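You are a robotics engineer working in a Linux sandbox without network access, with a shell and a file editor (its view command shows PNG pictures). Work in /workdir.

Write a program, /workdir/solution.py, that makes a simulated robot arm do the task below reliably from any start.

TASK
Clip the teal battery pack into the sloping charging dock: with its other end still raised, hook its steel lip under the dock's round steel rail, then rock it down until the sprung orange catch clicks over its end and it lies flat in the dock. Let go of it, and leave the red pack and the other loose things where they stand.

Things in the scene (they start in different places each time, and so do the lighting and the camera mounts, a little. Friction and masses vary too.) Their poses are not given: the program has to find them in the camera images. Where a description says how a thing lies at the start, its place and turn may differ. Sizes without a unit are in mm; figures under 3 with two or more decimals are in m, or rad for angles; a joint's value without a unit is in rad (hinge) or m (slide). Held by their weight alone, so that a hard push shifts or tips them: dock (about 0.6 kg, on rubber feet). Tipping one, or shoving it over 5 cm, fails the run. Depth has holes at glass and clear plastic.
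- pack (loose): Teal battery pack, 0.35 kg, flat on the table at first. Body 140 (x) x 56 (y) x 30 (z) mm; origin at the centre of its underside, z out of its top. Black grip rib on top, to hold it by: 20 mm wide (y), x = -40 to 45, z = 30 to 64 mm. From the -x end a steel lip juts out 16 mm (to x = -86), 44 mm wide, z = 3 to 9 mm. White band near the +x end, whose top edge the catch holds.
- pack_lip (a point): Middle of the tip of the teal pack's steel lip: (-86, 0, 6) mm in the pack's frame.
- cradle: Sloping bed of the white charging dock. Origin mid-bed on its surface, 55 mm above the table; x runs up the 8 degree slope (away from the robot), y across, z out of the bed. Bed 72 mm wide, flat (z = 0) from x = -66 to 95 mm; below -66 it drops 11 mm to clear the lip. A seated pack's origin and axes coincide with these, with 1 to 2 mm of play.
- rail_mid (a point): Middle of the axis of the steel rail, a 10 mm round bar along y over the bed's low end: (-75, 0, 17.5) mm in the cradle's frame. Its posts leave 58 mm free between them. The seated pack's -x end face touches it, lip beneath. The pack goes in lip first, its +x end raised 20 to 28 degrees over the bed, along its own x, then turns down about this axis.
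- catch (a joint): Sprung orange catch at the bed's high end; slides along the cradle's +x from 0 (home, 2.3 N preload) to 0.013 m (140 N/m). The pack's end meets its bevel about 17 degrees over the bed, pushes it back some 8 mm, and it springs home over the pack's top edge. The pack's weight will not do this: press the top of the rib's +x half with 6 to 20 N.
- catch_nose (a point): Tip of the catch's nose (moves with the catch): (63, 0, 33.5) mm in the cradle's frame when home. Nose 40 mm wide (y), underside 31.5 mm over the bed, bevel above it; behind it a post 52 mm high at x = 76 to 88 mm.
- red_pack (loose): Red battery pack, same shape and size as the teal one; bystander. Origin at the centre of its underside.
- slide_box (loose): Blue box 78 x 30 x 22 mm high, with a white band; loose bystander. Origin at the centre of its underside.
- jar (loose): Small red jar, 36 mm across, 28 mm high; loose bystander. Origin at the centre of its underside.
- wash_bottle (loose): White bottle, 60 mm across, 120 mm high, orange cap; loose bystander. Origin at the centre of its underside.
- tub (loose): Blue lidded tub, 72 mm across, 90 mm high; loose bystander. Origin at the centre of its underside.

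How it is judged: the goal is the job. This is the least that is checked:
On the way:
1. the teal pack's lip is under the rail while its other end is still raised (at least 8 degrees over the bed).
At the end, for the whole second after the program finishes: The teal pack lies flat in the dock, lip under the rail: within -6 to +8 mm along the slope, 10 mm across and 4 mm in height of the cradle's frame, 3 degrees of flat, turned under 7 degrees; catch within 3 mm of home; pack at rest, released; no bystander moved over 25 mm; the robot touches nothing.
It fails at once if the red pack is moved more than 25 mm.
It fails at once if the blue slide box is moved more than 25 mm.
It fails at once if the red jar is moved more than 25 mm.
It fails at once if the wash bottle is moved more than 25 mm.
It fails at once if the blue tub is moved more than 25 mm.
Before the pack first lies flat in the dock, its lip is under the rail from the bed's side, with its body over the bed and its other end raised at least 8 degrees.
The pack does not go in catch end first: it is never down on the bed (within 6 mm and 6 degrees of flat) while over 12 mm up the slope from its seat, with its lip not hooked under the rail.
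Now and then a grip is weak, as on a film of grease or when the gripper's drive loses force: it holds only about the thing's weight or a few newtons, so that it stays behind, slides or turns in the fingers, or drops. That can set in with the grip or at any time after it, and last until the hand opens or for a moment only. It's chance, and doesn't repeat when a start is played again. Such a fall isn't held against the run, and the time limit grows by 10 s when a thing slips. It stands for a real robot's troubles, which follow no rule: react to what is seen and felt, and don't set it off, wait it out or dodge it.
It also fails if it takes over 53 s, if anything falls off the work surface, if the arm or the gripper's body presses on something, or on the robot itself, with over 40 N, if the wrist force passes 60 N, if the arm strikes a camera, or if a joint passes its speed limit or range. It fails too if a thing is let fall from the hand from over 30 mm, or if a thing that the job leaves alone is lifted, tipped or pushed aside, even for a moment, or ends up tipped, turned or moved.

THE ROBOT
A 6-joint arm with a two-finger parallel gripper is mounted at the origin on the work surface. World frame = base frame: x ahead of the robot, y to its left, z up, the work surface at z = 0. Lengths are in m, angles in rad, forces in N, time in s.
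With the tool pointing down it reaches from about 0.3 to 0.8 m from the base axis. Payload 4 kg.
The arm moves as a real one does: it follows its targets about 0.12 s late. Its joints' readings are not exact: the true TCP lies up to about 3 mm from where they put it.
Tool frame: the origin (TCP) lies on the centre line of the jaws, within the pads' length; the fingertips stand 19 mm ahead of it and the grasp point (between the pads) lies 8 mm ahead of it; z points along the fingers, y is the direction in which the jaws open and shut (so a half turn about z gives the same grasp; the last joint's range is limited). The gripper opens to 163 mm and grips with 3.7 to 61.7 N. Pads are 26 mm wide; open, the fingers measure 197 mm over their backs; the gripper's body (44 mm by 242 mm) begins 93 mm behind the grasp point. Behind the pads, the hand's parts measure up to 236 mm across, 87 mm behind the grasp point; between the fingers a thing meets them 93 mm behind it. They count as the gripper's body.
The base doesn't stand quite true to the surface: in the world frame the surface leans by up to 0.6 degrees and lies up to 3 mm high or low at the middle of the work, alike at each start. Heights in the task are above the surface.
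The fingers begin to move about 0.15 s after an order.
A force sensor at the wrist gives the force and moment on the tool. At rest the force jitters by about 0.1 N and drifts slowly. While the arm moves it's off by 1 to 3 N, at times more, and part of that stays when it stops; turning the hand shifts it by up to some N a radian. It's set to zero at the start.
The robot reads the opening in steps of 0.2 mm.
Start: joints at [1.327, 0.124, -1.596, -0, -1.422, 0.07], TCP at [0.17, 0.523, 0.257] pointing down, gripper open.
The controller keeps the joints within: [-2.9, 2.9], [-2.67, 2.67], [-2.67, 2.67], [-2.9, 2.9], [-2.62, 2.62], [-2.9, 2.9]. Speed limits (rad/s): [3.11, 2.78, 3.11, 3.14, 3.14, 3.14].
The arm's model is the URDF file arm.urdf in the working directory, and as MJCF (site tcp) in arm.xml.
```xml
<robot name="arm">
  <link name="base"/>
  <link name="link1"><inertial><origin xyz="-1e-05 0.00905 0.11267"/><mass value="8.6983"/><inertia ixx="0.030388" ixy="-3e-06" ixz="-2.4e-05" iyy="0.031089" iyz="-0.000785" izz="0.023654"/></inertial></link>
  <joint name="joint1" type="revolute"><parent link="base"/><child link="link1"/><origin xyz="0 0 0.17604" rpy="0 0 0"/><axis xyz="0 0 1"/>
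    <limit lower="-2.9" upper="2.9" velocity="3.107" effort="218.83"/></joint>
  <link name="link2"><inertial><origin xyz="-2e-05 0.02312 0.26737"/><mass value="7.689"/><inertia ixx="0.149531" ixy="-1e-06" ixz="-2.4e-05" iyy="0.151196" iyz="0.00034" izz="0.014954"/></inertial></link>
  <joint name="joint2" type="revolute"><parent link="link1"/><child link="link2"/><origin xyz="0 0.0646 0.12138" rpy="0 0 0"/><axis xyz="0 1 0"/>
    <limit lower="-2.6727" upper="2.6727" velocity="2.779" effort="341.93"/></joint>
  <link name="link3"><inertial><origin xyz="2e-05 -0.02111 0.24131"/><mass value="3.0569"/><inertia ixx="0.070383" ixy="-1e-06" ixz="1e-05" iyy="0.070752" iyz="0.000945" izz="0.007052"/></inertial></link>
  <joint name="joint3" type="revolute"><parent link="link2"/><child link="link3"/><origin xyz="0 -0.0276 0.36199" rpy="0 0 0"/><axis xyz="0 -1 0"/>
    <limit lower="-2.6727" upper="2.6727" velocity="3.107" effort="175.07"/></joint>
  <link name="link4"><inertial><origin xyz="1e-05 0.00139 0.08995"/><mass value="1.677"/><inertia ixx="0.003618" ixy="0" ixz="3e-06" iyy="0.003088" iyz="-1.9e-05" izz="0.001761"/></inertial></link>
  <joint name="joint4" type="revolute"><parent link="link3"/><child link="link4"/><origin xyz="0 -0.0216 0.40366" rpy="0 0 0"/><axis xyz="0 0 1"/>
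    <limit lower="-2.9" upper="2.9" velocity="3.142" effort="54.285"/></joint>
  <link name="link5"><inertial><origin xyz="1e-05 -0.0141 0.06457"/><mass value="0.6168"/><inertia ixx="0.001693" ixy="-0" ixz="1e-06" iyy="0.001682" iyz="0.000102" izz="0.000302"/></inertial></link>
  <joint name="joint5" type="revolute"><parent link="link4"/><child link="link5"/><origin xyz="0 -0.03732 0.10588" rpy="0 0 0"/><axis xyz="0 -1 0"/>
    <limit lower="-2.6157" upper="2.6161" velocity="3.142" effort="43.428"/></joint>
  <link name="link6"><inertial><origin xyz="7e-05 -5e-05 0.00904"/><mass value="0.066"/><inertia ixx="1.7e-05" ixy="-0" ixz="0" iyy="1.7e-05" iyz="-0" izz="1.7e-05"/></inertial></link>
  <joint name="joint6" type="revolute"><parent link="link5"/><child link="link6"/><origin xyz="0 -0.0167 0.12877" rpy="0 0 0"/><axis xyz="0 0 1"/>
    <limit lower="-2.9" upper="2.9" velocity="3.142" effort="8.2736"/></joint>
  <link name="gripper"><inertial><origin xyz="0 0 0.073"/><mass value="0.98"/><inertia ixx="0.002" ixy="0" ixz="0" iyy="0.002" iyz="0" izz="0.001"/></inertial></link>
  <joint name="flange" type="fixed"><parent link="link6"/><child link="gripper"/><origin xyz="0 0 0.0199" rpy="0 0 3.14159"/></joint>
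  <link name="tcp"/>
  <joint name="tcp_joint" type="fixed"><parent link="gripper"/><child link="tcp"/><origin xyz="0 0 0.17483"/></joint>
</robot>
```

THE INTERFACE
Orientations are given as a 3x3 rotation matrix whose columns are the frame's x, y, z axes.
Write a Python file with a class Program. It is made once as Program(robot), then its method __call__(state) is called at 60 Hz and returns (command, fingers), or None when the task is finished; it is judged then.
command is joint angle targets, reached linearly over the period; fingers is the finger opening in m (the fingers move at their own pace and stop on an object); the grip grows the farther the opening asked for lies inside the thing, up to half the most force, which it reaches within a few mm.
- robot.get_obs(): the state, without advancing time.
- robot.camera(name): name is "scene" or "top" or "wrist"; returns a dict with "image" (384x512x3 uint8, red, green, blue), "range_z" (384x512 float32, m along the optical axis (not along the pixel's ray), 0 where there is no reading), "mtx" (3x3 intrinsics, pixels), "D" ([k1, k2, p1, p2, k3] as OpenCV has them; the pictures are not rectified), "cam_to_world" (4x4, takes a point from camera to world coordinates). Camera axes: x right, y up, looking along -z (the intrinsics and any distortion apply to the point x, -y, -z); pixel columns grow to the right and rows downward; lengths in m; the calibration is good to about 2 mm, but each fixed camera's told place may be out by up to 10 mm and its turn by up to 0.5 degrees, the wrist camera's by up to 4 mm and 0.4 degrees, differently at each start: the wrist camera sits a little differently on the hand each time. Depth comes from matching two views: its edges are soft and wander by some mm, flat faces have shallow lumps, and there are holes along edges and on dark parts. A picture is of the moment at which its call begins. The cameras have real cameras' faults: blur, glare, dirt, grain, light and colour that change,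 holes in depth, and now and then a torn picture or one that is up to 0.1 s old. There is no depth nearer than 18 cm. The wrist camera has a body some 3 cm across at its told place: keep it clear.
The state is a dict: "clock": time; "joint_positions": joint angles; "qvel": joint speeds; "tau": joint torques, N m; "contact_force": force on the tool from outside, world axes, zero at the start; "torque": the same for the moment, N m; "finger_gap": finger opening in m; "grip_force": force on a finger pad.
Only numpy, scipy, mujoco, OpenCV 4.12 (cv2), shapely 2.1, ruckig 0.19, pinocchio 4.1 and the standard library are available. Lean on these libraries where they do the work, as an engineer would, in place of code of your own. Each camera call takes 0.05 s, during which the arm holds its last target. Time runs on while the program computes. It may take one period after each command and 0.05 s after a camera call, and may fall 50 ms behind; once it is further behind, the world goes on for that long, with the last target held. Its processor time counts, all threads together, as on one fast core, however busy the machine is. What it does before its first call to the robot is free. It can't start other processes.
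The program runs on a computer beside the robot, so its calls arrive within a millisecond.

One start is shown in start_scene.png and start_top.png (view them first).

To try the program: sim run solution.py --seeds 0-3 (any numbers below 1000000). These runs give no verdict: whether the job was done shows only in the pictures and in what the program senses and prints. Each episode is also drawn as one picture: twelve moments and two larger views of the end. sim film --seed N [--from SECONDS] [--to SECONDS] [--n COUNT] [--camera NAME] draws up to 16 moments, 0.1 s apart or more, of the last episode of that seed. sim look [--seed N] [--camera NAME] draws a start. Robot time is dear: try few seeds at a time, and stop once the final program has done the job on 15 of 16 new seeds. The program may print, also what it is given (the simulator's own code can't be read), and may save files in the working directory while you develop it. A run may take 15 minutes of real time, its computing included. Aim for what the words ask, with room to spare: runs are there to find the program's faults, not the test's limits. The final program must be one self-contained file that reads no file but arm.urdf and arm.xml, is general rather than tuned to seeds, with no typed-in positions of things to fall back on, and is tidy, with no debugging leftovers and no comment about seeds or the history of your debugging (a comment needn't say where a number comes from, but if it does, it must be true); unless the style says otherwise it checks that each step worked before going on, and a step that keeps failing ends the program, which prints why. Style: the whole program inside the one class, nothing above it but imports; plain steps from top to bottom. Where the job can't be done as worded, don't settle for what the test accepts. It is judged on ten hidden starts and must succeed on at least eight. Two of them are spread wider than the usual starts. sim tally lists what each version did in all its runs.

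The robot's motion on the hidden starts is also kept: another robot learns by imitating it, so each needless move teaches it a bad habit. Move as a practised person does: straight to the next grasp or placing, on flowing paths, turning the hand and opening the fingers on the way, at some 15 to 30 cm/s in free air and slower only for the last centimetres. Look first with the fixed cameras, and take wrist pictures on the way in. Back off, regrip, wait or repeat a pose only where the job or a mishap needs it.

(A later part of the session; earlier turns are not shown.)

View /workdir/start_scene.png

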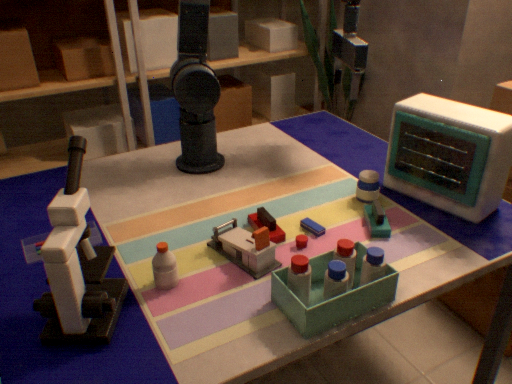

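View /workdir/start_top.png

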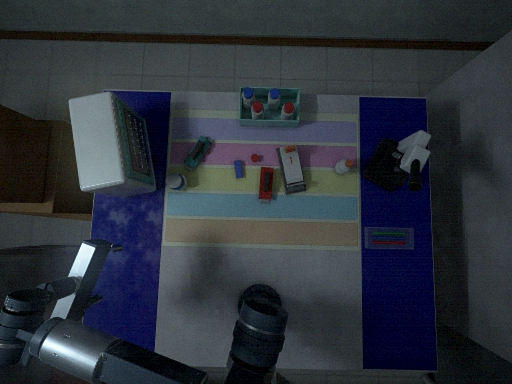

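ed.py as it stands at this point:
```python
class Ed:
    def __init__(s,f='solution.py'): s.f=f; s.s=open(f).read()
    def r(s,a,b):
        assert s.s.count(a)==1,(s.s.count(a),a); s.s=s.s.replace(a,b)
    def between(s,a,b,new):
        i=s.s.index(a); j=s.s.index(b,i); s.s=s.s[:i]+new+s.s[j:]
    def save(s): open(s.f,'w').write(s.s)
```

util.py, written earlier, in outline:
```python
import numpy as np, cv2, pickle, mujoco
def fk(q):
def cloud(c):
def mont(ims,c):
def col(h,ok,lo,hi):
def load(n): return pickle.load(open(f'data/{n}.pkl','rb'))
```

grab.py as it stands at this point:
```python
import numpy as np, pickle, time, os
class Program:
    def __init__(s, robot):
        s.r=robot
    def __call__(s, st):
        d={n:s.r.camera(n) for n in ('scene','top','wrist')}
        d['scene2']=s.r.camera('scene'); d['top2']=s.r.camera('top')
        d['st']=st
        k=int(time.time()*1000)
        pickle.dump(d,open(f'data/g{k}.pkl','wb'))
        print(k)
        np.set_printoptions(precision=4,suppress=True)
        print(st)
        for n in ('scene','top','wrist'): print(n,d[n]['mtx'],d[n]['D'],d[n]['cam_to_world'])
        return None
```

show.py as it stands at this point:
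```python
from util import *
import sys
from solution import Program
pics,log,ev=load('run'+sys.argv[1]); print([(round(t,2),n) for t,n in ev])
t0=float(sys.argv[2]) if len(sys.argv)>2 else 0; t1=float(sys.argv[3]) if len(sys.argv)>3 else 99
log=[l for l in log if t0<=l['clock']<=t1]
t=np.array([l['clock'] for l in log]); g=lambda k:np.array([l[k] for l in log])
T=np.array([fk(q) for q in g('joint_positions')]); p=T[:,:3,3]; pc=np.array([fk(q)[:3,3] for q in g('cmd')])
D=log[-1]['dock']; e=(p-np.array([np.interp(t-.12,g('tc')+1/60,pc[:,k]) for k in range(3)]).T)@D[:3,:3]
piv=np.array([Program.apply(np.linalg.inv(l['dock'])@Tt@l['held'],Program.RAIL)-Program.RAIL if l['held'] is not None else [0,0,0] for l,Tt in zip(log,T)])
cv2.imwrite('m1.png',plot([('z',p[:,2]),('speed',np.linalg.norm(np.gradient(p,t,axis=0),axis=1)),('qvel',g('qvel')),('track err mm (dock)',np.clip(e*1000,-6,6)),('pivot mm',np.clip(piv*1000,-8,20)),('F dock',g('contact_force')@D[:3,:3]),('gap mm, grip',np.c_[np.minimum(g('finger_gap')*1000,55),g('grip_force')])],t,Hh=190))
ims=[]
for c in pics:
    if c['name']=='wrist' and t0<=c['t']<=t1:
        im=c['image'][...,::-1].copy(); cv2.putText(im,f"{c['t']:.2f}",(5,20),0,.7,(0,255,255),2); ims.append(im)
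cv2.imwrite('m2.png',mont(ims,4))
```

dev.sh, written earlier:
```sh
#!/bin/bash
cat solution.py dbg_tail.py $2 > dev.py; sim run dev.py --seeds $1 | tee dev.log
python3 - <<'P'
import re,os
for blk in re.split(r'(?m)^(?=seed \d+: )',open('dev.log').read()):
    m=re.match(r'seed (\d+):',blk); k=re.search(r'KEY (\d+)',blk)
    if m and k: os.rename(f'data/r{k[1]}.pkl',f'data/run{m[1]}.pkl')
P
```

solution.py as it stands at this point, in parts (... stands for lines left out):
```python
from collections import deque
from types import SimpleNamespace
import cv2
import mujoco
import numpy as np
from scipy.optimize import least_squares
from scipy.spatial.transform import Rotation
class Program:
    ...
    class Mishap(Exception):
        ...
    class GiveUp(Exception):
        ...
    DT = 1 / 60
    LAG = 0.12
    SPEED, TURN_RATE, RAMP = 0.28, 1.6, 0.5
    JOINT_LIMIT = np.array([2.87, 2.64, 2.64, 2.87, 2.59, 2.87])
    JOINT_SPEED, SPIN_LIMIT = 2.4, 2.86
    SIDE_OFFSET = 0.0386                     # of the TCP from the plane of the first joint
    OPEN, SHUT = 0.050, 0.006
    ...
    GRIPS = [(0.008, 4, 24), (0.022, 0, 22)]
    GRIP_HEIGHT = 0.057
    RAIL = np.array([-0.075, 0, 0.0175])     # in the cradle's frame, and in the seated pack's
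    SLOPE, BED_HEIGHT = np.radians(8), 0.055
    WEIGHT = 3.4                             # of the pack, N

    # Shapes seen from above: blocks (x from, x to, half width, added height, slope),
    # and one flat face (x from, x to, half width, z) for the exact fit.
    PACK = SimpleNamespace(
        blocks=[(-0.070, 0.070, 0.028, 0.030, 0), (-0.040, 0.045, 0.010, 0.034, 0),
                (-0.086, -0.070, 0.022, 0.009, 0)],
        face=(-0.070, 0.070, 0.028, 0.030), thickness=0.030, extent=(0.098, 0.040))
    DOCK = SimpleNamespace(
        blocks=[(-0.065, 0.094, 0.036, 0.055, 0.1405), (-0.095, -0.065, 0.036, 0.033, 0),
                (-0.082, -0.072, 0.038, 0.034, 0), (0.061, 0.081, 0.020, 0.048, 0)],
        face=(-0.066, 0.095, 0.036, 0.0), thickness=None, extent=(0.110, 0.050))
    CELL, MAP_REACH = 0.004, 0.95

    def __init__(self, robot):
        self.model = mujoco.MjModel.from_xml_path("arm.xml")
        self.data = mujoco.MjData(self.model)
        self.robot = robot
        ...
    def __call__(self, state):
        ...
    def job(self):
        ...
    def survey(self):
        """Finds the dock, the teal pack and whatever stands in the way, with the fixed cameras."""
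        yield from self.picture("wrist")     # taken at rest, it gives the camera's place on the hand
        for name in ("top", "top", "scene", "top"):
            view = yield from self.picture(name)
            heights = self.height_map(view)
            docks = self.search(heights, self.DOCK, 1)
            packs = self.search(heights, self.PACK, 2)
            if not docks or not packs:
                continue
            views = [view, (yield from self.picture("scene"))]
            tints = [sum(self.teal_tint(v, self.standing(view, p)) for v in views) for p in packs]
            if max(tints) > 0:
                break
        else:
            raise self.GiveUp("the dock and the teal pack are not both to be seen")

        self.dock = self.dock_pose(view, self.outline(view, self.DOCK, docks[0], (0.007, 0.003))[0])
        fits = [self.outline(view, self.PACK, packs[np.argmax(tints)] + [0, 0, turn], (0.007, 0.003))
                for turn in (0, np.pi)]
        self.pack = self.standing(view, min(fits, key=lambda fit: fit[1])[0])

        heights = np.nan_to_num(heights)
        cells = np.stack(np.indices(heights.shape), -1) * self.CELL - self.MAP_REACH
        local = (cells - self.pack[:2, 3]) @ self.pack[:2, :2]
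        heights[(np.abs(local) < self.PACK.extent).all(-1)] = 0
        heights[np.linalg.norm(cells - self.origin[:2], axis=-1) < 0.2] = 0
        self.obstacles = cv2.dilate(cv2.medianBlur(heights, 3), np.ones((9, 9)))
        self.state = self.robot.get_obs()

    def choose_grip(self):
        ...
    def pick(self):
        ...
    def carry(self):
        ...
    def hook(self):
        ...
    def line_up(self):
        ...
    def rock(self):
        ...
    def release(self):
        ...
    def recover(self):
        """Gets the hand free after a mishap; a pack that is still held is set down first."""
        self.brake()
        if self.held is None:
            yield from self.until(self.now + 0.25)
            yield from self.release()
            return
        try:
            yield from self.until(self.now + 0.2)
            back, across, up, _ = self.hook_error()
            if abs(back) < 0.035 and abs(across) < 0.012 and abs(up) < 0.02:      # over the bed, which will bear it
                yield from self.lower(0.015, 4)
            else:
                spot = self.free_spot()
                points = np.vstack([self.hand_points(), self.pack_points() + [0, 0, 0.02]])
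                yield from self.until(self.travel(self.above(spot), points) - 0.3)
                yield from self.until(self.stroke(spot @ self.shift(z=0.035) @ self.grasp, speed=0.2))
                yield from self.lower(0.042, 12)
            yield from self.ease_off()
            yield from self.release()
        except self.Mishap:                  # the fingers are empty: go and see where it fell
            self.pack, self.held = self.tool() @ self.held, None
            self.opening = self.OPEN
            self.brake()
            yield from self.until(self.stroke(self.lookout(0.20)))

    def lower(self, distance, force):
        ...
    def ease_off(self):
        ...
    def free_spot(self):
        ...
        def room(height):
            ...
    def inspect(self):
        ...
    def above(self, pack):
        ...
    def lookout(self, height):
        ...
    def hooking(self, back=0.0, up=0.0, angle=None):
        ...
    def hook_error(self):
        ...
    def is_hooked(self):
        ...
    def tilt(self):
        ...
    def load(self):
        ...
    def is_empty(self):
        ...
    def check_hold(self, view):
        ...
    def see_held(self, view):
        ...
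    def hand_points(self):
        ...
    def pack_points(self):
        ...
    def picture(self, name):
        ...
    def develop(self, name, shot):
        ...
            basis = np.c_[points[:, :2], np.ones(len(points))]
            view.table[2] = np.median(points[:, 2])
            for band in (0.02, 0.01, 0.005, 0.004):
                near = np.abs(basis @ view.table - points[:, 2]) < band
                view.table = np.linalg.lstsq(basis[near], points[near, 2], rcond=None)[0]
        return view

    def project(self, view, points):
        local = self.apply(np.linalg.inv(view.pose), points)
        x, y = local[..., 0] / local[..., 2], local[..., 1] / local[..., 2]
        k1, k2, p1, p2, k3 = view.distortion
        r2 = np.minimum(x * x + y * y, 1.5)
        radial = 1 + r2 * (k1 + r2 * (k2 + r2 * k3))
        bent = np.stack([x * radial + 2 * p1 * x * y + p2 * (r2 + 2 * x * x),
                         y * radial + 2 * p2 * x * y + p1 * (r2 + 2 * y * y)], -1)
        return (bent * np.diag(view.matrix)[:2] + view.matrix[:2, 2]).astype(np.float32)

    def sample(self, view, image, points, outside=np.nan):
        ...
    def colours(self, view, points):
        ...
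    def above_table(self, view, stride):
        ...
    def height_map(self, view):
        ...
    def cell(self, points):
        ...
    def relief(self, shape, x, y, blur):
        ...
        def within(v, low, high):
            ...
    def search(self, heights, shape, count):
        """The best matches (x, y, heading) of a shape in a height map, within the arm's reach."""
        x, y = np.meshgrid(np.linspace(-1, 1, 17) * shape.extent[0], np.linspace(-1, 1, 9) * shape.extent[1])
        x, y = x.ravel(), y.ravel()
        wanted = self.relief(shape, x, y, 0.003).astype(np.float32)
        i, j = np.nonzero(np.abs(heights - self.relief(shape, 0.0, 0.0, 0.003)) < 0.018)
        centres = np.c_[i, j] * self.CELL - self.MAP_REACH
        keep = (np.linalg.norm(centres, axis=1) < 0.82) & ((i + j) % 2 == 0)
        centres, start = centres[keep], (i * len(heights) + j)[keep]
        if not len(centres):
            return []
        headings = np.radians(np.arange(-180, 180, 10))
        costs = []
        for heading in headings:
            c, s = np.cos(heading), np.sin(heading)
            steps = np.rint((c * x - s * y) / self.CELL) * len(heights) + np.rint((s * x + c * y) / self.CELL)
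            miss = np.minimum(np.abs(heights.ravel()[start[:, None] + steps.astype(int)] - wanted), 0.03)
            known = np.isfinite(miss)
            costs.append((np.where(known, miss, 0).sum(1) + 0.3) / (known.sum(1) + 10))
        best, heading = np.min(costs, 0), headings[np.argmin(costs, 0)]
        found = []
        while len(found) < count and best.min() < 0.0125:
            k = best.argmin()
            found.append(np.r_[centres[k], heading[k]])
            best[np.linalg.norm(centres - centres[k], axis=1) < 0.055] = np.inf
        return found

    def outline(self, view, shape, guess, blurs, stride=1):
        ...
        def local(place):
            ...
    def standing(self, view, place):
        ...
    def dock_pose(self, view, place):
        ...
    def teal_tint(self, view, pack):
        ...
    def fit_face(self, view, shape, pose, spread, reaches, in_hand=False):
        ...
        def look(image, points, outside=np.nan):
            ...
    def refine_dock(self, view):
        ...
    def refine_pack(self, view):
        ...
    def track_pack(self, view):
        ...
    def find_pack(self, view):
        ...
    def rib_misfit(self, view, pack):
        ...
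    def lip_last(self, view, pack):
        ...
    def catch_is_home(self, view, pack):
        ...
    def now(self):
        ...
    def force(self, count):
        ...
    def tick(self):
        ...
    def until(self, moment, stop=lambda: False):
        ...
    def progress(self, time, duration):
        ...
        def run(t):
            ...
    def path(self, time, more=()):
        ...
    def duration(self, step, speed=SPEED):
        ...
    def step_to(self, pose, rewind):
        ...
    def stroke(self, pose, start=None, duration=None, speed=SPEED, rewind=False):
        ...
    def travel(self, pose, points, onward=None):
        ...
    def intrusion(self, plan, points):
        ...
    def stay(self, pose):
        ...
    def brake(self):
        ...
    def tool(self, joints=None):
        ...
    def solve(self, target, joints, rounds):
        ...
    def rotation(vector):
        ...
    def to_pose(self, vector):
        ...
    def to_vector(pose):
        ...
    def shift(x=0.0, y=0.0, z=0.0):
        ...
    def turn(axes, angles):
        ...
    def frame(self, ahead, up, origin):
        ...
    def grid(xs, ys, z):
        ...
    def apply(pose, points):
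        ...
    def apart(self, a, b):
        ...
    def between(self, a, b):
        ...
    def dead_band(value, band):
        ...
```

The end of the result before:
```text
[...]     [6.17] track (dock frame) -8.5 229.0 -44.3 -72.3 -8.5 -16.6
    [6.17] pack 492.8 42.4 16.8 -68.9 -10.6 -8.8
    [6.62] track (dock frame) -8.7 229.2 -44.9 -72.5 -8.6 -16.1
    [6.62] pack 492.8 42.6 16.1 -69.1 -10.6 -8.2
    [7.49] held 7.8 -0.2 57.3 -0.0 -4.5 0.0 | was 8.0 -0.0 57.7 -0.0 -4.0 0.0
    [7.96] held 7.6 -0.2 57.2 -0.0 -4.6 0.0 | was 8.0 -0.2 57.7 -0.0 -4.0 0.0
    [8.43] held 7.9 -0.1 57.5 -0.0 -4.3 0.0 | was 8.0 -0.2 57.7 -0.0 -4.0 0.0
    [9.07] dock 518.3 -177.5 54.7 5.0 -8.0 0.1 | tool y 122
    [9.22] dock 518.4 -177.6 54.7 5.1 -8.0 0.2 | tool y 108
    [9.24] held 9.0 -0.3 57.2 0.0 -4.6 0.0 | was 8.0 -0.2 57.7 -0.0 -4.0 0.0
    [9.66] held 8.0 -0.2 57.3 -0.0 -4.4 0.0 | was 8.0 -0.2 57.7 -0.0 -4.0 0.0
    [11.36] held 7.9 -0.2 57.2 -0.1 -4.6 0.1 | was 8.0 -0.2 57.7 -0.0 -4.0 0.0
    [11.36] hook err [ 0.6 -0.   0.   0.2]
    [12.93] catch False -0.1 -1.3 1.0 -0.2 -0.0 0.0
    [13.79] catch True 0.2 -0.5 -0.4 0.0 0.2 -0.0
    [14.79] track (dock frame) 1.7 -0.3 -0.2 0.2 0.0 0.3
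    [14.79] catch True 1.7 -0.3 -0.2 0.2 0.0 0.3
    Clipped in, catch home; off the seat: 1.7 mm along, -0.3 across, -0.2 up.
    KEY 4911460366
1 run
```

```bash
cd /workdir; python3 - <<'E'
from ed import Ed
e=Ed()
e.r('''        for name in ("top", "top", "scene", "top"):
            view = yield from self.picture(name)
''','''        for _ in range(5):
            view = yield from self.picture("top")
''')
e.r("self.travel(self.above(spot), points)","self.travel(spot @ self.shift(z=0.065) @ self.grasp, points)")
e.r('''    def project(self, view, points):
''','''    def project(self, view, points):
        """Pixels of world points; cv2.projectPoints also builds Jacobians, which takes too long here."""
''')
e.save()
s=open('solution.py').read().replace("best.min() < 0.0125","best.min() < 0.5").replace("np.r_[centres[k], heading[k]]","round(float(best[k])*1000,1)")
open('tmp_sol.py','w').write(s)
from util import *
from tmp_sol import Program
import glob
shots=[load(f's{i}')[k] for i in range(20) for k in ('top','top2')]+[c for i in (20,21,22) for c in load(f'run{i}')[0] if c['name']=='top']
R=[]
for c in shots:
    p=Program(None); h=p.height_map(p.develop('top',c)); R.append(p.search(h,p.DOCK,2)+p.search(h,p.PACK,3))
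print('dock, false dock, pack, pack, false pack'); print(np.percentile(R,[0,50,100],axis=0))
E
```

```text
dock, false dock, pack, pack, false pack
[[ 7.3 11.1  5.1  5.7 10.3]
 [ 8.7 12.9  6.   6.4 11.1]
 [ 9.4 13.6  7.1  7.5 12.4]]
```

```bash
cd /workdir; python3 - <<'E'
from ed import Ed
e=Ed()
e.r("best.min() < 0.0125","best.min() < shape.misfit")
e.r("extent=(0.098, 0.040))","extent=(0.098, 0.040), misfit=0.0095)")
e.r("extent=(0.110, 0.050))","extent=(0.110, 0.050), misfit=0.011)")
e.r('''    # and one flat face (x from, x to, half width, z) for the exact fit.
''','''    # one flat face (x from, x to, half width, z) for the exact fit, the half size of the patch
    # that is compared with a height map, and the most by which a match may be out on average.
''')
e.save()
E
awk 'length>120{print FNR}' solution.py; md5sum solution.py; sim run solution.py --seeds 1000-1007
```

```text
cabf328cd44b1bddb429f427b6b29caa  solution.py
seed 1000: ran (12.59 s, 0.14 s of it while the program computed)
  peaks (forces smoothed over 0.04 s; joint_speed as a share of its limit): {'wrist_N': 9.43, 'joint_speed': 0.59}
  printed:
    Clipped in, catch home; off the seat: 0.7 mm along, -0.3 across, 0.1 up.
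seed 1001: ran (2.26 s, 0.23 s of it while the program computed)
  peaks (forces smoothed over 0.04 s; joint_speed as a share of its limit): {'wrist_N': 0.02, 'joint_speed': 0.0}
  printed:
    Giving up: the dock and the teal pack are not both to be seen
seed 1002: ran (12.5 s, 0.15 s of it while the program computed)
  peaks (forces smoothed over 0.04 s; joint_speed as a share of its limit): {'wrist_N': 7.57, 'joint_speed': 0.62}
  printed:
    Clipped in, catch home; off the seat: 2.5 mm along, -0.3 across, 0.4 up.
seed 1003: ran (13.19 s, 0.14 s of it while the program computed)
  peaks (forces smoothed over 0.04 s; joint_speed as a share of its limit): {'wrist_N': 23.24, 'joint_speed': 0.59}
  printed:
    Clipped in, catch home; off the seat: 4.2 mm along, 2.4 across, -0.6 up.
seed 1004: ran (12.12 s, 0.15 s of it while the program computed)
  peaks (forces smoothed over 0.04 s; joint_speed as a share of its limit): {'wrist_N': 11.72, 'joint_speed': 0.5}
  printed:
    Clipped in, catch home; off the seat: 0.8 mm along, -0.1 across, 0.2 up.
seed 1005: ran (11.92 s, 0.15 s of it while the program computed)
  peaks (forces smoothed over 0.04 s; joint_speed as a share of its limit): {'wrist_N': 9.73, 'joint_speed': 0.55}
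  printed:
    Clipped in, catch home; off the seat: 1.5 mm along, 0.4 across, 0.0 up.
seed 1006: ran (12.9 s, 0.13 s of it while the program computed)
  peaks (forces smoothed over 0.04 s; joint_speed as a share of its limit): {'wrist_N': 9.29, 'joint_speed': 0.48}
  printed:
    Clipped in, catch home; off the seat: 2.4 mm along, 0.3 across, -0.7 up.
seed 1007: ran (13.55 s, 0.15 s of it while the program computed)
  peaks (forces smoothed over 0.04 s; joint_speed as a share of its limit): {'wrist_N': 14.83, 'joint_speed': 0.69}
  printed:
    Clipped in, catch home; off the seat: 0.8 mm along, 0.4 across, -0.8 up.
seed 1000 drawn, picture: /workdir/pics/film_55_1000.png
seed 1001 drawn, picture: /workdir/pics/film_55_1001.png
seed 1002 drawn, picture: /workdir/pics/film_55_1002.png
seed 1003 drawn, picture: /workdir/pics/film_55_1003.png
seed 1004 drawn, picture: /workdir/pics/film_55_1004.png
seed 1005 drawn, picture: /workdir/pics/film_55_1005.png
seed 1006 drawn, picture: /workdir/pics/film_55_1006.png
seed 1007 drawn, picture: /workdir/pics/film_55_1007.png
8 run
```

```bash
cd /workdir; sim run grab.py --seeds 1001 > g.log; mv data/g*.pkl data/s1001.pkl; python3 - <<'E'
from util import *
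from tmp_sol import Program
d=load('s1001')
for k in ('top','top2'):
    p=Program(None); v=p.develop('top',d[k]); h=p.height_map(v); print(p.search(h,p.DOCK,2),p.search(h,p.PACK,3))
from solution import Program
p=Program(None); vs=p.develop('scene',d['scene'])
for q in p.search(h,p.PACK,2): print(q,[p.teal_tint(w,p.standing(v,q)) for w in (v,vs)])
P,ok=cloud(d['top'])
z=lambda a:cv2.resize(a[70:260,140:390],None,fx=2.6,fy=2.6,interpolation=0)
cv2.imwrite('a1.png',np.hstack([z(d['top']['image'][...,::-1]),z(col(P[...,2],ok,-.02,.12)),cv2.resize(d['scene']['image'][...,::-1],(658,494))]))
E
./dev.sh 1003 | grep -v -e gap; python3 show.py 1003 7.5
```

View /workdir/a1.png

View /workdir/m1.png

View /workdir/pics/film_55_1003.png

```text
[7.7, 13.1] [6.0, 6.2, 11.2]
[7.8, 12.7] [5.5, 6.3, 11.9]
[ 0.466   0.13   -0.8727] [np.float64(0.02258854490295696), np.float64(-0.03417533432392272)]
[ 0.494  -0.242   0.1745] [np.float64(-0.308823156667427), np.float64(-0.5820433436532507)]
seed 1003: ran (13.18 s, 0.13 s of it while the program computed)
  peaks (forces smoothed over 0.04 s; joint_speed as a share of its limit): {'wrist_N': 23.57, 'joint_speed': 0.58}
  printed:
    [2.75] pack 481.0 28.4 0.5 -106.6 0.2 -0.1
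    [3.20] pack 481.1 27.6 0.4 -106.8 0.2 -0.1
    [4.07] held 8.7 -0.3 56.7 -0.0 -4.1 -0.0 | was 7.6 -0.0 57.3 -0.0 -4.0 0.0
    [4.53] held 8.7 -0.4 56.8 -0.0 -4.2 0.0 | was 8.8 -0.4 57.3 -0.0 -4.0 0.0
    [5.00] held 7.9 -0.6 56.6 -0.0 -4.4 -0.0 | was 8.8 -0.4 57.3 -0.0 -4.0 0.0
    [5.47] held 8.0 -0.6 56.6 -0.1 -4.4 -0.0 | was 8.8 -0.4 57.3 -0.0 -4.0 0.0
    [5.78] dock 572.6 246.1 56.1 5.2 -7.9 0.2 | tool y -121
    [5.93] dock 572.8 245.6 56.0 5.3 -7.9 0.3 | tool y -110
    [5.95] held 7.8 -0.6 56.7 -0.0 -4.3 0.0 | was 8.8 -0.4 57.3 -0.0 -4.0 0.0
    [6.37] held 7.7 -0.6 56.7 -0.0 -4.2 -0.0 | was 8.8 -0.4 57.3 -0.0 -4.0 0.0
    [7.98] held 7.6 -0.7 56.7 -0.0 -4.3 -0.0 | was 8.8 -0.4 57.3 -0.0 -4.0 0.0
    [7.98] hook err [ 0.5 -0.   0.   0.2]
    [9.55] catch False 1.0 1.9 2.0 0.3 -0.2 -0.0
    [10.88] catch True 1.9 1.9 -1.2 0.2 -0.1 0.1
    [11.88] track (dock frame) 4.1 2.4 -0.5 0.9 0.2 0.4
    [11.88] catch True 4.1 2.4 -0.5 0.9 0.2 0.4
    Clipped in, catch home; off the seat: 4.1 mm along, 2.4 across, -0.5 up.
    KEY 5011228085
seed 1003 drawn, picture: /workdir/pics/film_57_1003.png
1 run
[(0.33, 'pick'), (4.07, 'carry'), (6.3, 'hook'), (7.98, 'rock'), (10.88, 'release'), (11.82, 'inspect')]
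```

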